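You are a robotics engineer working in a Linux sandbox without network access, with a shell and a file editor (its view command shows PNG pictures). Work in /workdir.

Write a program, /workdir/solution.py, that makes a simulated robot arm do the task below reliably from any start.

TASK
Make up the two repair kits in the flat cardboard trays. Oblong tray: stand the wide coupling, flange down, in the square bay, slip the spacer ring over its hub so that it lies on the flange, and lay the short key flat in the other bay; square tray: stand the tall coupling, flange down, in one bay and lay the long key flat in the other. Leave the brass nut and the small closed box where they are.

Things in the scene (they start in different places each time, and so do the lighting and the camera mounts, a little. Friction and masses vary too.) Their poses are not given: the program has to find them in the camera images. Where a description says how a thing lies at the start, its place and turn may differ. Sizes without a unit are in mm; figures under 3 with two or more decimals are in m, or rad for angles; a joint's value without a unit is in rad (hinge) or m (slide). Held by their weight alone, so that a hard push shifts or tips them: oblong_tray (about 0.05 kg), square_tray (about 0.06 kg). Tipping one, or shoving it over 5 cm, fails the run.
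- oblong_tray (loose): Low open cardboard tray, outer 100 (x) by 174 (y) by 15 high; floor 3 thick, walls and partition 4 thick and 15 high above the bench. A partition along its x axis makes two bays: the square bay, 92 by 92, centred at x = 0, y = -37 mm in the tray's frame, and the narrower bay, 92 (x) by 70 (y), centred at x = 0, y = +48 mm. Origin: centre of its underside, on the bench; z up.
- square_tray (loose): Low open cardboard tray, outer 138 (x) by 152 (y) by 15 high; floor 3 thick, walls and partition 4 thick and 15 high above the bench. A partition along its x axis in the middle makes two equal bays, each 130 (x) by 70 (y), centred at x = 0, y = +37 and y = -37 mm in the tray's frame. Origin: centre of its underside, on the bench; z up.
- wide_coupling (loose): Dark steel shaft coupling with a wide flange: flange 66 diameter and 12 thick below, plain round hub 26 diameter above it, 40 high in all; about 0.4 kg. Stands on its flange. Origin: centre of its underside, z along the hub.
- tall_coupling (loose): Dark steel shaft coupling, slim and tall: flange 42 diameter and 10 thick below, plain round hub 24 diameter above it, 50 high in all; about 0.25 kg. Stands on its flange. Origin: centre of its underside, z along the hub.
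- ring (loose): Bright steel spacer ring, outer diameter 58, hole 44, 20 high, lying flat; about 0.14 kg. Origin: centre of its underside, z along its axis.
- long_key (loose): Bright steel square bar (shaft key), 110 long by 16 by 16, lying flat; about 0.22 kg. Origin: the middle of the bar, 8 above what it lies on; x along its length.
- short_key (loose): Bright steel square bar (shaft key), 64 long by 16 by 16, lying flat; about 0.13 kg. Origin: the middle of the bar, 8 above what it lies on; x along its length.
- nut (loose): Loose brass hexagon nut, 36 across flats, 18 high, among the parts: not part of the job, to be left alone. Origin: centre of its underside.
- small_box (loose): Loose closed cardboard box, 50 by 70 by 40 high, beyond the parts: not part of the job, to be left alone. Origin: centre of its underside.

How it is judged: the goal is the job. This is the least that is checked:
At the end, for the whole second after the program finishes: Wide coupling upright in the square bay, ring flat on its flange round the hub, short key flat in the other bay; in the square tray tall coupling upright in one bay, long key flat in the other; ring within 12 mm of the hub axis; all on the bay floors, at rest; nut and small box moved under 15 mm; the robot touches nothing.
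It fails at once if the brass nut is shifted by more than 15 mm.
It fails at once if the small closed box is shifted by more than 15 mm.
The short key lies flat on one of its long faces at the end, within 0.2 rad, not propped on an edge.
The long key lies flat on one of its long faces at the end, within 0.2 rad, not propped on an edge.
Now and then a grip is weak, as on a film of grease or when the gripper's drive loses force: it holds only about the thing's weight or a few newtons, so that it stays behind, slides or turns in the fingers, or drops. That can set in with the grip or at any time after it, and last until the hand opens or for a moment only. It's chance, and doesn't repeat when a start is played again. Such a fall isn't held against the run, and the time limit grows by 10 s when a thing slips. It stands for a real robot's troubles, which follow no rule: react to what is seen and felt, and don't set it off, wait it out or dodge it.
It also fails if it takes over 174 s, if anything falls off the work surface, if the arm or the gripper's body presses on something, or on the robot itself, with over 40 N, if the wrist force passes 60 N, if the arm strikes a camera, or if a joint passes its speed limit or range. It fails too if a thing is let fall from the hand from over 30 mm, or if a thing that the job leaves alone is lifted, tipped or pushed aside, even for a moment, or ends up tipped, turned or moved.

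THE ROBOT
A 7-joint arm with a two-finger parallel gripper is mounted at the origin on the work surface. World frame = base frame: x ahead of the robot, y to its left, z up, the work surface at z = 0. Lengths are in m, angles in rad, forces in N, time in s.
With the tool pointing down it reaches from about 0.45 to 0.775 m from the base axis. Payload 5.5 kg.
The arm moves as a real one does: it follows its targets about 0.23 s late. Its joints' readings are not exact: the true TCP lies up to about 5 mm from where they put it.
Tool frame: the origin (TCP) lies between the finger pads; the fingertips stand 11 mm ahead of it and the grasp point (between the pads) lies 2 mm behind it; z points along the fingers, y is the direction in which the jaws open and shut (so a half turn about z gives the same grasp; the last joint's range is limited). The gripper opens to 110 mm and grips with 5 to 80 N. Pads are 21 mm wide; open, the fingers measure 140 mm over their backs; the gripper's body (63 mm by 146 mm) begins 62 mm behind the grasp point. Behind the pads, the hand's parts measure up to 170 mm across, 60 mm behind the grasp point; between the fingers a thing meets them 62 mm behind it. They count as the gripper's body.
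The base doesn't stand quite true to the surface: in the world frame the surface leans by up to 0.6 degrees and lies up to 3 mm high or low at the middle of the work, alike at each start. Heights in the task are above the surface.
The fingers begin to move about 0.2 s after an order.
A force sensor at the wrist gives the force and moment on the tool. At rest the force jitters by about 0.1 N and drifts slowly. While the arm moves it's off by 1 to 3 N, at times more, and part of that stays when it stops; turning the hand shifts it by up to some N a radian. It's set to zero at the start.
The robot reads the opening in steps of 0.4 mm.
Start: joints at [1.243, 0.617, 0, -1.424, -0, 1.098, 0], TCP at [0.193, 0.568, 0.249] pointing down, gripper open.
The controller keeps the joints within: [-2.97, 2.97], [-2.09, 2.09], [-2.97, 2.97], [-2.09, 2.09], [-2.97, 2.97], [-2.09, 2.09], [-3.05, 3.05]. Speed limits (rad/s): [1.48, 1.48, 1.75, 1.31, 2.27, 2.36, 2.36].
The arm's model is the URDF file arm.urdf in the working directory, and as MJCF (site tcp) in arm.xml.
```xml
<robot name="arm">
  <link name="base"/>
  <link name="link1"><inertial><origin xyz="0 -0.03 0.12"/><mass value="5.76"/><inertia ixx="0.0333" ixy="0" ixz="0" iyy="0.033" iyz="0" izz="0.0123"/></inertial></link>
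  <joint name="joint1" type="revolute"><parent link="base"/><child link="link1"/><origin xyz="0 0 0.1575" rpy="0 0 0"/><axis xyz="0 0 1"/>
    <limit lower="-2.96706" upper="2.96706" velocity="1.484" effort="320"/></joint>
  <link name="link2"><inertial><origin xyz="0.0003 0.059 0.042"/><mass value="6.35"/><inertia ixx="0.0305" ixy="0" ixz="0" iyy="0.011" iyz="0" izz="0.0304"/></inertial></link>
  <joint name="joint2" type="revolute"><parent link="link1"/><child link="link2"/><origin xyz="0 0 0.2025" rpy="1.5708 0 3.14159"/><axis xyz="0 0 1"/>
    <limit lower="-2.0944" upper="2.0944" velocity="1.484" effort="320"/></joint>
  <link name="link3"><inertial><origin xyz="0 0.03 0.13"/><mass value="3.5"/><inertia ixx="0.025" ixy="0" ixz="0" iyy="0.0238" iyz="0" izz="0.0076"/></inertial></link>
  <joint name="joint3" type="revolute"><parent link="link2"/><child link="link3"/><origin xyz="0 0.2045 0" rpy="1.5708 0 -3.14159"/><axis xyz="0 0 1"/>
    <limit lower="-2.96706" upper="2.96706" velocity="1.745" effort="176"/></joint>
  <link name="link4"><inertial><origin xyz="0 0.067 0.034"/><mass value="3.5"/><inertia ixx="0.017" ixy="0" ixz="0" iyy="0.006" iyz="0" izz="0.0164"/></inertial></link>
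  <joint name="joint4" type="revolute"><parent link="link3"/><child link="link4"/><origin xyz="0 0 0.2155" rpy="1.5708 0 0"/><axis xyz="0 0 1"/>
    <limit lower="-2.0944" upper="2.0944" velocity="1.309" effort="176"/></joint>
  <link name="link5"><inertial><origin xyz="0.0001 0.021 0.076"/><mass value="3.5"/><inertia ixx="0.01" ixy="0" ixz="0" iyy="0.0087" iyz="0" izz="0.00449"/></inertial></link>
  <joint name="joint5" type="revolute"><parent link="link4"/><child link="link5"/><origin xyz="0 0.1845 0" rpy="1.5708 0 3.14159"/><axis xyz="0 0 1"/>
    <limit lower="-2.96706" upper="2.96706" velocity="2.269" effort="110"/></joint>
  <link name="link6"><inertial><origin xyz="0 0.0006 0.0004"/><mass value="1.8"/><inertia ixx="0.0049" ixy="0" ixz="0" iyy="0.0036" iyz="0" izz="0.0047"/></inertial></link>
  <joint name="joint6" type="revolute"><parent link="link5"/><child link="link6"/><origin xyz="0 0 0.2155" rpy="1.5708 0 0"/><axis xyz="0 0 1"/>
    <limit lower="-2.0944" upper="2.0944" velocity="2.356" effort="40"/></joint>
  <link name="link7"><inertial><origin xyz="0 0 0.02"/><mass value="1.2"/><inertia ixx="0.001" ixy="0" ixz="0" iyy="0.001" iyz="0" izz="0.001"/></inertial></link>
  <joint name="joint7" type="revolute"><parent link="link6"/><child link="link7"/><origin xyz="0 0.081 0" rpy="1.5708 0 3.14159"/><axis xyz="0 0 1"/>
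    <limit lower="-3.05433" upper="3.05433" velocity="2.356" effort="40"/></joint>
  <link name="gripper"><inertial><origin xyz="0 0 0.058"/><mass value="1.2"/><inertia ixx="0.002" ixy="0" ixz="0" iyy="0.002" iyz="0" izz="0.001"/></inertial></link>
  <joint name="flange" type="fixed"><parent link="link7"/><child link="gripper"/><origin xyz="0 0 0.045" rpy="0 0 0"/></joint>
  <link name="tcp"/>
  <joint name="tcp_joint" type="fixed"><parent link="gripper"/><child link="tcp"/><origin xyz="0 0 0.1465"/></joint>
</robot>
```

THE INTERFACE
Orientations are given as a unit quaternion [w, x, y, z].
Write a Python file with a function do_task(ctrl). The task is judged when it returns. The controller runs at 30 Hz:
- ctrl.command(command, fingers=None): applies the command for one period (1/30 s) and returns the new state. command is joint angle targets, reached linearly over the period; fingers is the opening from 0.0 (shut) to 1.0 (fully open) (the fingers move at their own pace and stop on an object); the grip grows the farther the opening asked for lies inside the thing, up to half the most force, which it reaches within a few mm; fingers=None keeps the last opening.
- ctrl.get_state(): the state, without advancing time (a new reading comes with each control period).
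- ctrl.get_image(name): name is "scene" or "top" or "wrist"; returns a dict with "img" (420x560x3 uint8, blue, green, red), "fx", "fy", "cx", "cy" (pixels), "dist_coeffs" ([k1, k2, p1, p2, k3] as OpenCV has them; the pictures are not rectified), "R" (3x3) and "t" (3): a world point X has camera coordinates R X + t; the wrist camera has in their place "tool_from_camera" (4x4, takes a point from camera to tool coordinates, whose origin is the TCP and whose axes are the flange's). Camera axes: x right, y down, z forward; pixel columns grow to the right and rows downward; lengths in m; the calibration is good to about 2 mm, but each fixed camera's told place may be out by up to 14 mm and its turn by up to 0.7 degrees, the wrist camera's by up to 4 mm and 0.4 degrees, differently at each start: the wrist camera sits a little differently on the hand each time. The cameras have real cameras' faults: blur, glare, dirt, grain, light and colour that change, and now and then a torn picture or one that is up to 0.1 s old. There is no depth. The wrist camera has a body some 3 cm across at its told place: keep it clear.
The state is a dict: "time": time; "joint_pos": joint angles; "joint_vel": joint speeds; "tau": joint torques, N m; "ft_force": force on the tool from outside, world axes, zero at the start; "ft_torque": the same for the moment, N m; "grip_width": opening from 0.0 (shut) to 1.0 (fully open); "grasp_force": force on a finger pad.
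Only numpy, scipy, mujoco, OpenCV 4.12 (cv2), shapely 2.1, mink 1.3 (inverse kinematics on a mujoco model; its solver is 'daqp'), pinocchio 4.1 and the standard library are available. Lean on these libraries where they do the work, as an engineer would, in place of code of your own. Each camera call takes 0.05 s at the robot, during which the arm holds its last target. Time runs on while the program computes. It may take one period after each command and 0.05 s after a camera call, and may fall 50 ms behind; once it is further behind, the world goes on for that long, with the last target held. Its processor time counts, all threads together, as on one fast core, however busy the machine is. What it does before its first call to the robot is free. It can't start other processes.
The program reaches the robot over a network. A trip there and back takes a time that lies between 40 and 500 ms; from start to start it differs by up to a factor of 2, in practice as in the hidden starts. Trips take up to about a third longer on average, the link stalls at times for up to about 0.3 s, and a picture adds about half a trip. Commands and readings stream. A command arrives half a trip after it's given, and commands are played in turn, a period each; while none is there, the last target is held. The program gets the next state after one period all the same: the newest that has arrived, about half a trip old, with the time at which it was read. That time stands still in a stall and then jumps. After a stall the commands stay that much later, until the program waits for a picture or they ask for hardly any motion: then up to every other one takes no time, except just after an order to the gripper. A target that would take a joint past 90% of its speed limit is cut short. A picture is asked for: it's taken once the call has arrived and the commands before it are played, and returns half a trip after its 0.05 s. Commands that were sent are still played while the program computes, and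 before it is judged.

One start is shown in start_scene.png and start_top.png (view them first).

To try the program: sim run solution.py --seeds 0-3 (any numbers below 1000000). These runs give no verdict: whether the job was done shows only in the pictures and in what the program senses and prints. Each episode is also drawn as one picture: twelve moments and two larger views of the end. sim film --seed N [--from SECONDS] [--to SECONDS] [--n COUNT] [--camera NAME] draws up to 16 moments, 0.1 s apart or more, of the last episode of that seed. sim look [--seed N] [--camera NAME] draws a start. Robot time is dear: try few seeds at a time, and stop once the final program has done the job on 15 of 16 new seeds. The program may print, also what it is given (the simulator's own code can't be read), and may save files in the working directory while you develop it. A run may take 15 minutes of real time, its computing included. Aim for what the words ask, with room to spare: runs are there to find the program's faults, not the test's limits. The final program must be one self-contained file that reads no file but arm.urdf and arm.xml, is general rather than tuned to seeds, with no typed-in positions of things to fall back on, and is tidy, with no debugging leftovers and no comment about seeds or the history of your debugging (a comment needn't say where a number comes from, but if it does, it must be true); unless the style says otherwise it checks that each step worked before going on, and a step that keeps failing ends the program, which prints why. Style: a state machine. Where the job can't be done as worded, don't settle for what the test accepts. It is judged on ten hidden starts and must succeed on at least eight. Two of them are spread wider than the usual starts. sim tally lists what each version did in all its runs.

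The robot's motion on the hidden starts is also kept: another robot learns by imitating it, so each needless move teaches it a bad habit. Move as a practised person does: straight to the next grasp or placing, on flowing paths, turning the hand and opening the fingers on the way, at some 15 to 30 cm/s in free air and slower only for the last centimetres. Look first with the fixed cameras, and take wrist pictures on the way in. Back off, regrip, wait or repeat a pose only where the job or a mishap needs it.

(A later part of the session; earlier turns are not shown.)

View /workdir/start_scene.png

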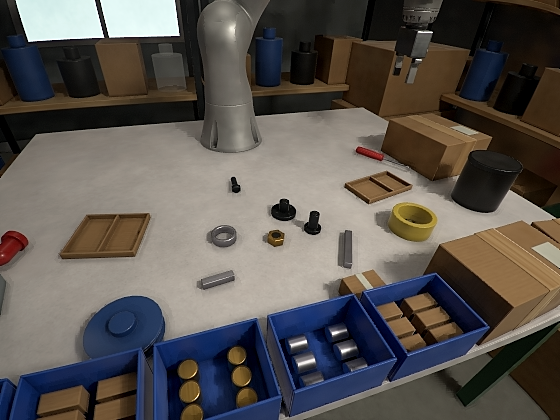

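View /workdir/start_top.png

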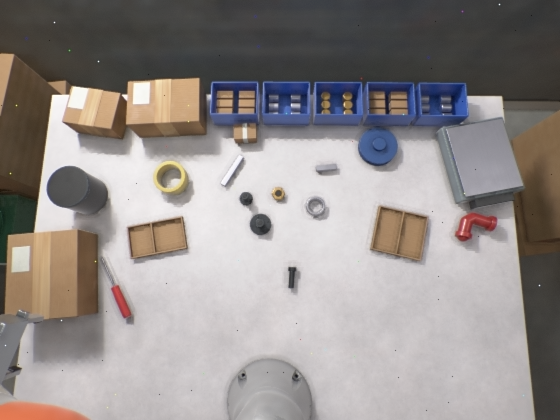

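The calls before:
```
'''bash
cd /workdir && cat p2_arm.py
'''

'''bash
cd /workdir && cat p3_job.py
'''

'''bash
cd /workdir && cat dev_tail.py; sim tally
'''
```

```text


# ---------------------------------------------------------------- the arm

def hand_down(x, y, z, heading):
    """The tool pointing down, with the wrist camera on the side the heading points to."""
    return pose(x, y, z, heading) @ np.diag([-1.0, 1.0, -1.0, 1.0])


def heading_of(tool):
    return np.arctan2(-tool[0, 1], tool[1, 1])


def azimuth_of(T):
    return np.arctan2(T[1, 3], T[0, 3])


def at_height(T, z):
    return shifted(T, (0, 0, z - T[2, 3]))


class Arm:
    """Smooth tool paths as joint targets, and the wrist camera."""
    JOINT_SPEED = 0.7 * np.array([1.48, 1.48, 1.75, 1.31, 2.27, 2.36, 2.36])
    BLEND = np.hanning(13)[1:-1] / np.hanning(13).sum()     # rounds starts, corners and stops
    AGES = np.maximum(np.arange(32) - 1.5, 0) * DT
    LAG = AGES ** 1.7 * np.exp(-AGES / 0.085)               # how past targets weigh in a picture's pose
    INNER_RADIUS = 0.43                                     # paths keep this far from the base axis

    def __init__(self, ctrl):
        model = mujoco.MjModel.from_xml_path("arm.xml")
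        self.config = mink.Configuration(model)
        self.tool_task = mink.FrameTask("tcp", "site", position_cost=1.0, orientation_cost=0.2)
        self.elbow_task = mink.PostureTask(model, cost=[0, 0, 0.02, 0, 0, 0, 0])
        self.elbow_task.set_target(np.zeros(7))
        self.limits = [mink.ConfigurationLimit(model, min_distance_from_limits=0.03)]
        # Possible errors of the wrist camera's mount, and the evidence for each.
        self.camera_offsets = grid(*[steps(4.5 * MM, 0.5 * MM)] * 3)
        self.camera_votes = -0.02 * (np.linalg.norm(self.camera_offsets, axis=1) / (4 * MM)) ** 2
        self.ctrl = ctrl
        self.state = ctrl.get_state()
        self.joints = np.array(self.state["joint_pos"])     # the last target
        self.history = deque([self.joints] * len(self.LAG), len(self.LAG))     # targets, newest first
        self.opening = MAX_OPENING                          # the last opening asked for

    def tool_at(self, joints):
        self.config.update(joints)
        return self.config.get_transform_frame_to_world("tcp", "site").as_matrix()

    @property
    def target(self):
        return self.tool_at(self.joints)

    @property
    def tool(self):
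        return self.tool_at(self.state["joint_pos"])

    @property
    def width(self):
        return self.state["grip_width"] * MAX_OPENING

    def solve(self, T, joints, iterations=2):
        self.config.update(joints)
        self.tool_task.set_target(mink.SE3.from_matrix(T))
        for _ in range(iterations):
            step = mink.solve_ik(self.config, [self.tool_task, self.elbow_task], 1.0, "daqp", 1e-6,
                                 limits=self.limits)
            self.config.integrate_inplace(step, 1.0)
        return self.config.q

    def can_reach(self, T):
        joints = self.joints
        for step in self.between(self.target, T):
            joints = self.solve(step, joints, 1)
        return np.abs(self.tool_at(self.solve(T, joints, 6)) - T).max() < 0.01

    def between(self, A, B):
        """Poses from A to B, round the base if need be, the wrist turning within its range."""
        start, end = (azimuth_of(T) + wrap(heading_of(T) - azimuth_of(T)) for T in (A, B))
        lean_a, lean_b = (Rotation.from_matrix(T[:3, :3].T @ hand_down(0, 0, 0, h)[:3, :3]).inv().as_rotvec()
                          for T, h in ((A, start), (B, end)))
        count = int(max(np.linalg.norm((B - A)[:3, 3]) / 0.025, abs(end - start) / 0.2,
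                        np.linalg.norm(lean_b - lean_a) / 0.1)) + 1
        inner = min(self.INNER_RADIUS, np.hypot(*A[:2, 3]), np.hypot(*B[:2, 3]))
        for u in np.arange(1, count + 1) / count:
            point = (A + u * (B - A))[:3, 3]
            point[:2] *= max(1.0, inner / np.hypot(*point[:2]))
            T = hand_down(*point, start + u * (end - start))
            T[:3, :3] = T[:3, :3] @ cv2.Rodrigues(lean_a + u * (lean_b - lean_a))[0]
            yield T

    def plan(self, legs):
        """Joint targets, one per period, through the legs: pairs of tool pose and speed."""
        joints, times, last = [self.joints], [0.0], self.target
        for goal, speed in legs:
            for T in self.between(last, goal):
                joints.append(self.solve(T, joints[-1]))
                times.append(times[-1] + max(np.linalg.norm((T - last)[:3, 3]) / speed,
                                             np.max(np.abs(joints[-1] - joints[-2]) / self.JOINT_SPEED), 1e-4))
                last = T
        joints[-1] = self.solve(last, joints[-1], 3)
        pad = len(self.BLEND) - 1
        clock = np.arange(1 - pad, np.ceil(times[-1] / DT) + pad + 1) * DT
        return np.array([np.convolve(np.interp(clock, times, column), self.BLEND, "valid")
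                         for column in np.array(joints).T]).T

    def tick(self, joints=None, opening=None):
        self.joints = self.joints if joints is None else joints
        self.opening = self.opening if opening is None else float(np.clip(opening, 0, MAX_OPENING))
        self.history.appendleft(self.joints)
        self.state = self.ctrl.command(self.joints, self.opening / MAX_OPENING)

    def move(self, legs, opening=None, during=(0.0, 0.3), stop=None):
        """Follow the legs; False if the stop test cut them short.

        The fingers go to the opening during the given seconds, counted from the end if negative.
        """
        path, first = self.plan(legs), self.opening
        begin, end = (t if t >= 0 else len(path) * DT + t for t in during)
        for i, joints in enumerate(path):
            share = ramp((i + 1) * DT, begin, max(end, begin + DT))
            self.tick(joints, None if opening is None else first + share * (opening - first))
            if stop and stop():
                return False
        return True

    def flinch(self, lift, opening=None):
        """Take back at once the motion that the arm has yet to make, and rise a little."""
        goal = self.solve(shifted(self.tool, (0, 0, lift)), self.joints, 4)
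        ticks = int(np.max(np.abs(goal - self.joints) / self.JOINT_SPEED) / DT) + 1
        for joints in np.linspace(self.joints, goal, ticks + 1)[1:]:
            self.tick(joints, opening)

    def set_fingers(self, opening, ticks):
        for value in np.linspace(self.opening, opening, ticks + 1)[1:]:
            self.tick(opening=value)

    def wait(self, seconds, until=None):
        for _ in range(round(seconds / DT)):
            if until and until():
                return True
            self.tick()
        return False

    def picture(self, camera):
        """A picture, with the tool's pose as it was taken, which is before the next reading."""
        tool = self.tool_at(np.average(self.history, axis=0, weights=self.LAG))
        picture = self.ctrl.get_image(camera)
        self.state = self.ctrl.get_state()
        self.history.extendleft([self.joints] * 8)
        return {**picture, "tool": tool}

    def solids(self):
        """Poses of the robot's parts that can hide things from the fixed cameras."""
        parts = hand_parts(self.tool, self.width)
        return {**parts, **{link: self.config.get_transform_frame_to_world(link, "body").as_matrix()
                            for link in ("link3", "link5", "link7")}}

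    def look(self, load):
        """A wrist view, with the load (name: pose in the tool frame) in hand.

        With an empty hand, the fingertips in the picture also correct the camera's mount.
        """
        picture = self.picture("wrist")
        tool, mount = picture["tool"], np.array(picture["tool_from_camera"])
        view = View(picture, tool @ mount, {**hand_parts(tool, self.width + 2 * MM),
                                            **{name: tool @ T for name, T in load.items()}})
        if not load:
            h = self.width / 2 / MM
            edges = np.vstack([line(a, b, 1.5) for s in (-1, 1) for a, b in (
                ((-10.5, s * h, 11), (-10.5, s * (h + 13), 11)),
                ((-10.5, s * h, 11), (10.5, s * h, 11)),
                ((10.5, s * h, 11), (10.5, s * h, -14)))])
            self.camera_votes += view.match(edges, tool, -self.camera_offsets @ tool[:3, :3].T)
        view.place(tool @ shifted(mount, self.camera_offsets[self.camera_votes.argmax()]))
        return view
```

```text


# ---------------------------------------------------------------- the job

FAST, CAREFUL, SLOW, CREEP = 0.28, 0.2, 0.06, 0.03     # tool speeds, m/s
SETTLE = 22 * MM            # slow descent before a wrist picture, in which sideways motion dies out
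SQUEEZE = 6 * MM            # how far inside a part the fingers are sent for a firm grip
CLUTTER_HEIGHT = 60 * MM    # allowed for small things that are not in the task's list
TALL_CLUTTER_HEIGHT = 150 * MM
MAX_TRIES = 5


@dataclass
class Spec:
    """How a part is held and where it goes."""
    width: float            # across the jaws
    height: float           # of the TCP above the part's underside
    tray: str
    rim: float = WALL - FLOOR   # height above its seat of what it could catch on: walls or hub


SPECS = {
    "wide_coupling": Spec(26 * MM, 30 * MM, "oblong_tray"),
    "ring": Spec(58 * MM, 17.5 * MM, "oblong_tray", 28 * MM),
    "short_key": Spec(16 * MM, 16.5 * MM, "oblong_tray"),
    "tall_coupling": Spec(24 * MM, 34 * MM, "square_tray"),
    "long_key": Spec(16 * MM, 16.5 * MM, "square_tray"),
}


@dataclass
class Grasp:
    hold: np.ndarray        # the tool's pose in the part's frame
    opening: float


class Failure(Exception):
    """The job can't go on."""


def twist_of(tool):
    """How far the wrist is turned from its middle."""
    return wrap(heading_of(tool) - azimuth_of(tool))


def turning_cost(tool, previous):
    twist = twist_of(tool)
    return abs(twist - twist_of(previous)) + 0.2 * twist ** 2 + 20 * max(0.0, abs(twist) - 2.3)


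def backed_off(tool, length):
    return tool @ pose(z=-length)


class Job:
    """The state machine.  Each state is a method that returns the next state, or None at the end."""

    def __init__(self, ctrl):
        self.arm = Arm(ctrl)
        self.bench = None
        self.part = None            # the part being dealt with
        self.grasp = None
        self.grasp_at = None        # the part's pose when it is taken
        self.key_side = 1           # the square tray's bay for the long key: +y or -y
        self.exit = []              # legs that take the hand clear before it travels on
        self.done = set()
        self.lost = {}              # parts whose place is in doubt, with their last known pose
        self.checked = False        # whether the fixed cameras have seen the bench as it is now
        self.hand_sightings = []
        self.tries = Counter()

    def run(self):
        state = self.survey
        try:
            while state:
                state = state()
            print("Both kits are made up.")
        except Failure as reason:
            print(f"Stopped: {reason}.")

    def retry(self, step, reason):
        print(f"{step}: {reason}")
        self.tries[step] += 1
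        if self.tries[step] >= MAX_TRIES:
            raise Failure(f"{step} failed {MAX_TRIES} times, last because {reason}")

    # ------------------------------------------------------------ states

    def survey(self):
        self.bench = Bench(fixed_view(self.arm.picture("top")), fixed_view(self.arm.picture("scene")))
        missing = [name for name in TRAYS + PARTS if name not in self.bench.mapped]
        if missing:
            self.retry("survey", f"the cameras don't show {', '.join(missing)}")
            return self.survey
        poses = self.bench.poses()
        self.key_side = np.sign(apply(np.linalg.inv(poses["square_tray"]), poses["long_key"][:3, 3])[1]) or 1
        return self.choose

    def choose(self):
        """Take next the nearest part that can be gripped; in each kit the coupling goes first."""
        poses, here = self.bench.poses(), self.arm.target
        todo = [name for name in PARTS if name not in self.done]
        if not todo:
            return None if self.checked else self.inspect
        ready = [name for name in todo if name != "ring" or "wide_coupling" in self.done]

        def effort(name):
            in_a_tray = any(footprint(t, poses[t]).intersects(footprint(name, poses[name])) for t in TRAYS)
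            waits = any(other.endswith("coupling") and other != name and SPECS[other].tray == SPECS[name].tray
                        for other in todo)
            return not in_a_tray, waits, distance(here, poses[name])

        def blocked(name):
            seat = footprint(name, self.seat(name, poses)).buffer(10 * MM)
            return any(other != name and seat.intersects(footprint(other, poses[other])) for other in todo)

        for self.part in sorted((name for name in ready if not blocked(name)), key=effort):
            self.grasp = self.plan_grasp(poses[self.part], here)
            if self.grasp:
                return self.approach
        self.retry("choosing a grasp", f"there is no room to take or to place {', '.join(ready)}")
        self.lost = {name: poses[name] for name in ready}
        return self.inspect

    def approach(self):
        """Travel to above the part, and fix its pose with a wrist picture on the way in."""
        arm, bench, name = self.arm, self.bench, self.part
        T = bench.poses()[name]
        tool = T @ self.grasp.hold
        first = not bench.ties
        above = backed_off(tool, 0.095 if first else 0.065)
        above = at_height(above, max(above[2, 3], 0.085))
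        legs = self.exit + [(shifted(above, (0, 0, SETTLE)), FAST), (above, SLOW)]
        if first:       # stay high until clear of whatever stands near the start
            way = list(arm.between(arm.target, above))
            legs.insert(0, (at_height(way[len(way) // 4], arm.target[2, 3]), FAST))
        arm.move(legs, self.grasp.opening + (20 * MM if first else 0), during=(0.6, -0.7))
        self.exit, self.checked = [], False
        self.sight(T, {})
        self.grasp_at, score = bench.locate(name, 12 * MM, 0.15)
        self.grasp = self.plan_grasp(self.grasp_at, arm.target)
        if score < (0.08 if name in bench.mapped else 0.2) or not self.grasp:
            self.retry(name, "it is not to be seen there" if self.grasp else "there is no room for the fingers")
            self.lost[name] = T
            return self.inspect
        return self.grip

    def grip(self):
        arm, name, width = self.arm, self.part, SPECS[self.part].width
        tool = self.grasp_at @ self.grasp.hold
        lined_up = backed_off(tool, SHAPES[name].height - SPECS[name].height + TIP + 22 * MM)
        self.exit = [(at_height(tool, 0.1), CAREFUL)]
        if not arm.move([(lined_up, CAREFUL), (backed_off(tool, 10 * MM), CAREFUL), (tool, SLOW)],
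                        self.grasp.opening, stop=self.force_guard(12.0)):
            arm.flinch(10 * MM)
            self.retry(name, "the fingers struck something")
            self.lost[name] = self.grasp_at
            return self.inspect
        arm.wait(0.1)
        arm.set_fingers(width - SQUEEZE, 7)
        arm.wait(1.2, until=lambda: arm.width < width - 0.7 * SQUEEZE
                 or (arm.width < width + 0.5 * MM and arm.state["grasp_force"] > 3))
        if abs(arm.width - width) > 3.5 * MM:
            self.retry(name, f"the fingers closed to {arm.width / MM:.0f} mm, not {width / MM:.0f} mm")
            if arm.width < width:
                self.bench.misses.append((name, self.bench.to_map(self.grasp_at)))
            self.let_go(max(self.grasp.opening, arm.width + 8 * MM))
            self.lost[name] = self.grasp_at
            return self.inspect
        self.bench.moved(name)
        return self.carry

    def carry(self):
        """Lift the part, take it over its place, and look at the tray on the way in."""
        arm, hold = self.arm, self.grasp.hold
        goal = self.plan_placing(arm.target)
        above = shifted(goal, (0, 0, SPECS[self.part].rim + 22 * MM))
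        height = max(self.height_to_clear(self.grasp_at, goal) + 28 * MM, above[2, 3] + SETTLE)
        over = at_height(goal, height) @ hold
        lifted = at_height(arm.target, max(over[2, 3], arm.target[2, 3] + 35 * MM))
        legs = [(lifted, CAREFUL), (over, FAST), (shifted(above, (0, 0, SETTLE)) @ hold, CAREFUL), (above @ hold, SLOW)]
        self.exit = []
        if not arm.move(legs, stop=self.slip_guard()):
            return self.recover
        self.sight(goal, {self.part: np.linalg.inv(hold)})
        return self.set_down

    def set_down(self):
        """Lower the part and let go.

        The grip is eased for the last centimetres: a part that has slid down in the fingers then
        slides back as it meets the tray, instead of taking the stiff arm's full force.
        """
        arm, name, spec = self.arm, self.part, SPECS[self.part]
        goal = self.plan_placing(arm.target, measure=True)
        tool = shifted(goal, (0, 0, 0.6 * MM)) @ self.grasp.hold
        slipped, pressed, struck = self.slip_guard(), self.force_guard(6.0), self.force_guard(42.0)
        contact_heights = [0.0]

        def trouble():
            height = (arm.tool - tool)[2, 3]
            if pressed():
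                contact_heights.append(height)
            return struck() or (slipped() and height > 4 * MM)

        arm.tick()
        if trouble():
            return self.recover
        light = arm.width + (0.05 if arm.state["grasp_force"] > 30 else -0.35) * MM    # gives 10 to 20 N
        legs = [(shifted(tool, (0, 0, spec.rim + 16 * MM)), 0.1), (shifted(tool, (0, 0, 7 * MM)), 0.1), (tool, CREEP)]
        if not (arm.move(legs, light, (-0.65, -0.6), trouble) and self.let_go(spec.width + 14 * MM, trouble)):
            return self.recover
        top = goal[2, 3] + SHAPES["wide_coupling" if name == "ring" else name].height
        self.exit = [(at_height(tool, max(0.09, top + 0.055)), CAREFUL)]
        if max(contact_heights) > 5 * MM:
            self.retry(name, "it touched down early")
            self.lost[name] = goal
            return self.inspect
        self.bench.moved(name, goal)
        self.done.add(name)
        return self.choose

    def recover(self):
        """The part has left the fingers: take it again where it stayed, or go and look for it."""
        arm, name = self.arm, self.part
        last = arm.tool @ np.linalg.inv(self.grasp.hold)
        stayed = distance(last, self.grasp_at) < 13 * MM and (last - self.grasp_at)[2, 3] < 50 * MM
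        arm.flinch(15 * MM, SPECS[name].width + 14 * MM)
        self.retry(name, "it stayed behind" if stayed else "it slipped from the fingers or was jammed")
        self.exit = [(at_height(arm.target, max(arm.target[2, 3], 0.1)), CAREFUL)]
        if stayed and tilt_of(self.grasp_at) < 0.05:
            self.bench.moved(name, self.grasp_at)
            return self.approach
        self.lost[name] = last
        return self.inspect

    def inspect(self):
        """Draw back out of the fixed cameras' way, and see which parts are in their places."""
        arm, bench = self.arm, self.bench
        poses = bench.poses()
        azimuth = np.mean([azimuth_of(poses[tray]) for tray in TRAYS])
        if self.lost:
            spot = np.mean([azimuth_of(T) for T in self.lost.values()])
            azimuth = spot + (0.6 if spot < azimuth else -0.6) * (1 + 0.25 * self.tries["inspection"])
        aside = hand_down(0.5 * np.cos(azimuth), 0.5 * np.sin(azimuth), 0.17, azimuth + twist_of(arm.target))
        if self.exit or np.linalg.norm((aside - arm.target)[:3, 3]) > 0.02:
            arm.move(self.exit + [(aside, FAST)])
        self.exit = []
        missing = bench.review([arm.picture("top"), arm.picture("scene")], arm.solids(), self.lost)
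        self.lost = {name: self.lost.get(name, poses.get(name)) for name in missing}
        if missing:
            self.retry("inspection", f"the cameras don't show {', '.join(missing)}")
            return self.inspect
        poses = bench.poses()
        for name in self.done - {name for name in PARTS if self.is_in_place(name, poses)}:
            self.retry(name, "it is not in its place")
        self.done = {name for name in PARTS if self.is_in_place(name, poses)}
        self.checked = True
        return self.choose

    # ------------------------------------------------------------ sensing

    def sight(self, T, load):
        """Take a wrist picture of the place T; where it tells little, sight the hand as well."""
        arm, bench = self.arm, self.bench
        arm.wait(DT)
        view = arm.look(load)
        if not bench.ties:
            self.sight_hand()
        evidence = bench.add_wrist_view(view, T[:2, 3])
        if evidence < 0.5 and all(distance(arm.tool, seen) > 0.15 for seen in self.hand_sightings):
            self.sight_hand()

    def sight_hand(self):
        self.bench.add_hand_view(self.arm.picture("scene"), self.arm.width)
        self.hand_sightings.append(self.arm.tool)

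    def force_guard(self, limit):
        """A test for the tool being pushed up by more than limit since now."""
        resting = self.arm.state["ft_force"][2]
        return lambda: self.arm.state["ft_force"][2] - resting > limit

    def slip_guard(self):
        """A test for the part having left the fingers: they close in, or press on nothing."""
        forces = deque([1.0, 1.0], 2)

        def slipped():
            forces.append(self.arm.state["grasp_force"])
            return max(forces) < 0.15 or self.arm.width < SPECS[self.part].width - 0.7 * SQUEEZE

        return slipped

    def let_go(self, opening, trouble=lambda: False):
        """Open the fingers and see them move; False if trouble came first."""
        arm, closed = self.arm, self.arm.width
        for tick in range(round(2 / DT)):
            arm.tick(opening=min(opening, closed + (tick + 1) * 5 * MM))
            if arm.width > closed + 2 * MM:
                return True
            if trouble():
                return False
        raise Failure("the fingers don't open")

    # ------------------------------------------------------------ planning

    def bay(self, name, poses):
        """The pose of the middle of a part's bay floor, and the bay's half sizes."""
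        y, half = {"wide_coupling": (-37, (46, 46)), "short_key": (48, (46, 35)),
                   "tall_coupling": (-37 * self.key_side, (65, 35)), "long_key": (37 * self.key_side, (65, 35))}[name]
        return poses[SPECS[name].tray] @ pose(y=y * MM, z=FLOOR), np.array(half) * MM

    def seat(self, name, poses):
        """Where a part belongs."""
        return poses["wide_coupling"] @ pose(z=12 * MM) if name == "ring" else self.bay(name, poses)[0]

    def is_in_place(self, name, poses):
        T = np.linalg.inv(self.seat(name, poses)) @ poses[name]
        if tilt_of(T) > 0.1 or abs(T[2, 3]) > 4 * MM:
            return False
        if name == "ring":
            return np.hypot(*T[:2, 3]) < 11 * MM and self.is_in_place("wide_coupling", poses)
        half = self.bay(name, poses)[1] + 1.5 * MM
        return shapely.box(*-half, *half).contains(footprint(name, T))

    def room(self, tool, opening, poses, clutter, tall_clutter):
        """The hand's clearance from things, clutter and the bench, up to 12 mm; 0 if it has none."""
        fingers, body = (apply(tool, points) for points in hand_points(opening))
        near = {name: T for name, T in poses.items() if distance(T, tool) < 0.2}
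        ground = bench_height(tool[:2, 3])
        on_tray = any(footprint(t, near[t]).contains(shapely.Point(tool[:2, 3])) for t in TRAYS if t in near)
        if fingers[:, 2].min() < ground + FLOOR * on_tray + 3 * MM or body[:, 2].min() < ground + 10 * MM:
            return 0.0

        def gap(obstacles, height):
            low = np.vstack([fingers, body[body[:, 2] < ground + height]])
            return np.nan_to_num(obstacles.distance(shapely.multipoints(low[:, :2]).convex_hull), nan=1.0)

        # The clutter's outline takes in its shadow and its height is a guess, so it never vetoes.
        return min(12 * MM, SOLIDS.clearance(np.vstack([fingers, body]), near),
                   gap(clutter, CLUTTER_HEIGHT) + 2 * MM, gap(tall_clutter, TALL_CLUTTER_HEIGHT) + 4 * MM)

    def pick_best(self, options, poses):
        """Of (cost, tool, opening, result) options, the result that best weighs cost against room."""
        best, best_cost = None, np.inf
        clutter = [self.bench.clutter(options[0][1][:2, 3], tall) for tall in (False, True)]
        for cost, tool, opening, result in sorted(options, key=lambda option: option[0]):
            if cost >= best_cost:
                break
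            room = self.room(tool, opening, poses, *clutter)
            cost += 4 * (1 - room / (12 * MM)) ** 2
            upright = tool[2, 2] < -0.99
            if room > 1.5 * MM and cost < best_cost and (upright or self.arm.can_reach(tool)):
                best, best_cost = result, cost
        return best

    def plan_grasp(self, T, previous):
        """The grasp on the part at T that has room for the fingers and turns the wrist least."""
        name, spec = self.part, SPECS[self.part]
        poses = self.bench.poses(without=[name])
        if SHAPES[name].symmetry:
            reach = SHAPES[name].footprint.bounds[2] - 15 * MM
            holds = [(abs(x) / (12 * MM) + extra, hand_down(x, 0, spec.height + up, a))
                     for x in steps(reach, 8 * MM) for a in (0, np.pi) for up, extra in ((0, 0), (4 * MM, 2.5))]
        elif tilt_of(T) < 0.7 or name == "ring":
            keep = azimuth_of(T) + twist_of(previous) - yaw_of(T)
            holds = [(extra, hand_down(0, 0, spec.height + up, keep + a)) for a in np.arange(24) * np.pi / 12
                     for up, extra in ((0, 0), (4.5 * MM, 1.5), (8.5 * MM, 2.5))]
        else:       # on its side: jaws level, the hand leaning half the way that it has to be turned
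            top = np.arctan2(T[2, 1], T[2, 0])
            holds = [(2 * abs(lean - tilt_of(T) / 2) + 50 * (abs(along) + back),
                      pose(yaw=top) @ turned(pose(z=spec.height + along), (0, lean, 0)) @ hand_down(0, 0, back, a))
                     for lean in tilt_of(T) * np.array([0.35, 0.42, 0.5, 0.58, 0.65]) for a in (0, np.pi)
                     for along in steps(5 * MM, 5 * MM) for back in (0, 4 * MM, 8 * MM)]
        options = []
        for cost, hold in holds:
            tool = T @ hold
            cost += turning_cost(tool, previous)
            if SHAPES[name].symmetry:
                cost += 0.7 * min(turning_cost(self.seat(name, poses) @ pose(yaw=a) @ hold, tool) for a in (0, np.pi))
            options += [(cost + extra, tool, spec.width + 2 * gap, Grasp(hold, spec.width + 2 * gap))
                        for gap, extra in ((11 * MM, 0.0), (8 * MM, 0.4), (5 * MM, 1.5), (3.5 * MM, 3.0))]
        return self.pick_best(options, poses)

    def plan_placing(self, previous, measure=False):
        """The held part's goal pose, turned so that the fingers have room and the wrist turns least."""
        name, spec, hold = self.part, SPECS[self.part], self.grasp.hold
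        poses = self.bench.poses()
        if measure:
            base = "wide_coupling" if name == "ring" else spec.tray
            T, score = self.bench.locate(base, 6 * MM, 0.03)
            if score > 0.25:
                poses[base] = T
        seat = self.seat(name, poses)
        turns = (0, np.pi)
        if not SHAPES[name].symmetry:
            keep = azimuth_of(seat) + twist_of(previous) - heading_of(seat @ hold)
            turns = keep + np.arange(24) * np.pi / 12
        goals = [seat @ pose(yaw=a) for a in turns]
        options = [(turning_cost(T @ hold, previous), T @ hold, spec.width, T) for T in goals]
        poses.pop("wide_coupling" if name == "ring" else name, None)
        goal = self.pick_best(options, poses)
        if goal is None:
            raise Failure(f"there is no room to put {name} in its place")
        return goal

    def height_to_clear(self, start, goal):
        """The height of the tallest thing along the held part's way."""
        path = [start[:2, 3]] + [T[:2, 3] for T in self.arm.between(start @ self.grasp.hold, goal @ self.grasp.hold)]
        radius = max(np.abs(SHAPES[self.part].footprint.bounds).max(), SPECS[self.part].width / 2 + FINGER_THICKNESS)
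        lane = shapely.LineString(path).buffer(radius + 15 * MM)
        tops = [T[2, 3] + SHAPES[name].height for name, T in self.bench.poses().items()
                if lane.intersects(footprint(name, T))]
        return max(tops + [CLUTTER_HEIGHT if lane.intersects(self.bench.clutter(start[:2, 3])) else 22 * MM])


def do_task(ctrl):
    Job(ctrl).run()
```

```text

import pickle,traceback,time as _t
np.set_printoptions(suppress=True,precision=1,linewidth=200)
class Rec:
    def __init__(s,c): s.c=c;s.log=[];s.pics=[]
    def get_state(s): return s.c.get_state()
    left=0
    def command(s,q,f=None):
        if s.left>0: s.left-=1;f=(SPECS[JOB.part].width+.004)/.11
        elif DROPS and EV and EV[-1][0] in('grip','carry') and JOB.part in DROPS:
            ph,cond=DROPS[JOB.part]
            if ph==EV[-1][0]:
                T=JOB.arm.tool@np.linalg.inv(JOB.grasp.hold);G=JOB.seat(JOB.part,EV[-1][4])
                if cond(distance(T,G),T[2,3],len(s.log)-EV[-1][2]): s.left=9;del DROPS[JOB.part];print('DROP',JOB.part)
        st=s.c.command(q,f);s.log.append(dict(st,q=np.array(q),f=f));return st
    def get_image(s,n):
        p=s.c.get_image(n);s.pics.append(dict(p,name=n,s=s.c.get_state(),i=len(s.log)));return p
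EV=[];OUT=[];DROPS={}
def _wrap(cls,name,show):
    f=getattr(cls,name)
    def g(self,*a,**k):
        r=f(self,*a,**k);show(self,r,a);return r
    g.__name__=name;setattr(cls,name,g)
def _st(n):
    def show(j,r,a):
        EV.append((n,j.part,len(REC.log),len(REC.pics),j.bench.poses(),j.grasp,j.grasp_at))
        if n=='grip':OUT.append('w%.1f f%.0f o%.0f tw%.1f'%(j.arm.width*1e3,j.arm.state['grasp_force'],j.grasp.opening*1e3,twist_of(j.arm.tool)))
        if n=='set_down':
            L=REC.log[EV[-2][2]:];OUT.append('grip%.0f Fz%.0f'%(L[len(L)//2]['grasp_force'],max(l['ft_force'][2] for l in L)))
        if n in('set_down','inspect','survey','recover'):print('%5.1f %s %s'%(j.arm.state['time'],n,j.part),' '.join(OUT));OUT.clear()
    return show
for n in('survey','approach','grip','carry','set_down','recover','inspect'):_wrap(Job,n,_st(n))
_wrap(Bench,'add_wrist_view',lambda b,r,a:OUT.append('reg%.2f%s'%(r,b.tie(a[1])[0][:2]*1e3)))
_wrap(Bench,'locate',lambda b,r,a:OUT.append('loc%.2f%s'%(r[1],(r[0]-b.poses()[a[0]])[:2,3]*1e3)))
def _rv(b,r,a):
    P=b.poses();S=in_place(*[v for v,_ in b.fixed_views[-2:]]);M={n:b.to_map(T) for n,T in P.items()}
    for n in PARTS:
        if n in P:
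            U,s=fit(S,n,M[n],.01,.1,{k:T for k,T in M.items() if k!=n});ref=SPECS[n].tray
            try: d=(np.linalg.inv(JOB.seat(n,M))@U)[:3,3]*1e3
            except KeyError: d=None
            OUT.append('%s %.2f%s%s'%(n[:4],s,d,' tilt%.2f'%tilt_of(U) if tilt_of(U)>.02 else ''))
_wrap(Bench,'review',_rv)
def do_task(ctrl):
    global REC,JOB
    REC=Rec(ctrl);JOB=Job(REC)
    try: JOB.run()
    except Exception: print(traceback.format_exc()[-900:])
    finally:
        tag=int(abs(REC.pics[0]['t'][0])*1e7);print('tag',tag)
        pickle.dump((REC.log,REC.pics,[e[:5]+(e[5] and e[5].hold,e[6]) for e in EV]),open(f'data/r_{tag}.pkl','wb'))
versions 1-3: 26 runs
version 4, cap2.py: 1 runs, on seeds 0; peak wrist force 43 N, highest fall 0 mm, largest shift of a thing to be left alone 0 mm
version 5, exp.py: 1 runs, on seeds 1; peak wrist force 37 N, highest fall 0 mm, largest shift of a thing to be left alone 0 mm
version 6, exp.py: 3 runs, on seeds 2-4; peak wrist force 26 N, highest fall 0 mm, largest shift of a thing to be left alone 0 mm
version 7, exp.py: 4 runs, on seeds 0,12,18,20; peak wrist force 2 N, highest fall 0 mm, largest shift of a thing to be left alone 0 mm
version 8, dev.py: 1 runs, on seeds 0; peak wrist force 6 N, highest fall 0 mm, largest shift of a thing to be left alone 0 mm
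version 9, dev.py: 3 runs, on seeds 0-2; peak wrist force 22 N, highest fall 0 mm, largest shift of a thing to be left alone 0 mm
version 10, dev.py: 6 runs, on seeds 3-8; peak wrist force 67 N, highest fall 18 mm, largest shift of a thing to be left alone 0 mm
version 11, drop.py: 1 runs, on seeds 7; peak wrist force 41 N, highest fall 28 mm, largest shift of a thing to be left alone 0 mm
version 12, dev.py: 2 runs, on seeds 4-5; peak wrist force 8 N, highest fall 42 mm, largest shift of a thing to be left alone 0 mm
version 13, drop.py: 1 runs, on seeds 7; peak wrist force 7 N, highest fall 51 mm, largest shift of a thing to be left alone 0 mm
version 14, dev.py: 2 runs, on seeds 12,18; peak wrist force 26 N, highest fall 0 mm, largest shift of a thing to be left alone 0 mm
version 15, drop.py: 2 runs, on seeds 13,20; peak wrist force 36 N, highest fall 47 mm, largest shift of a thing to be left alone 0 mm
The program as it stands hasn't run.
```

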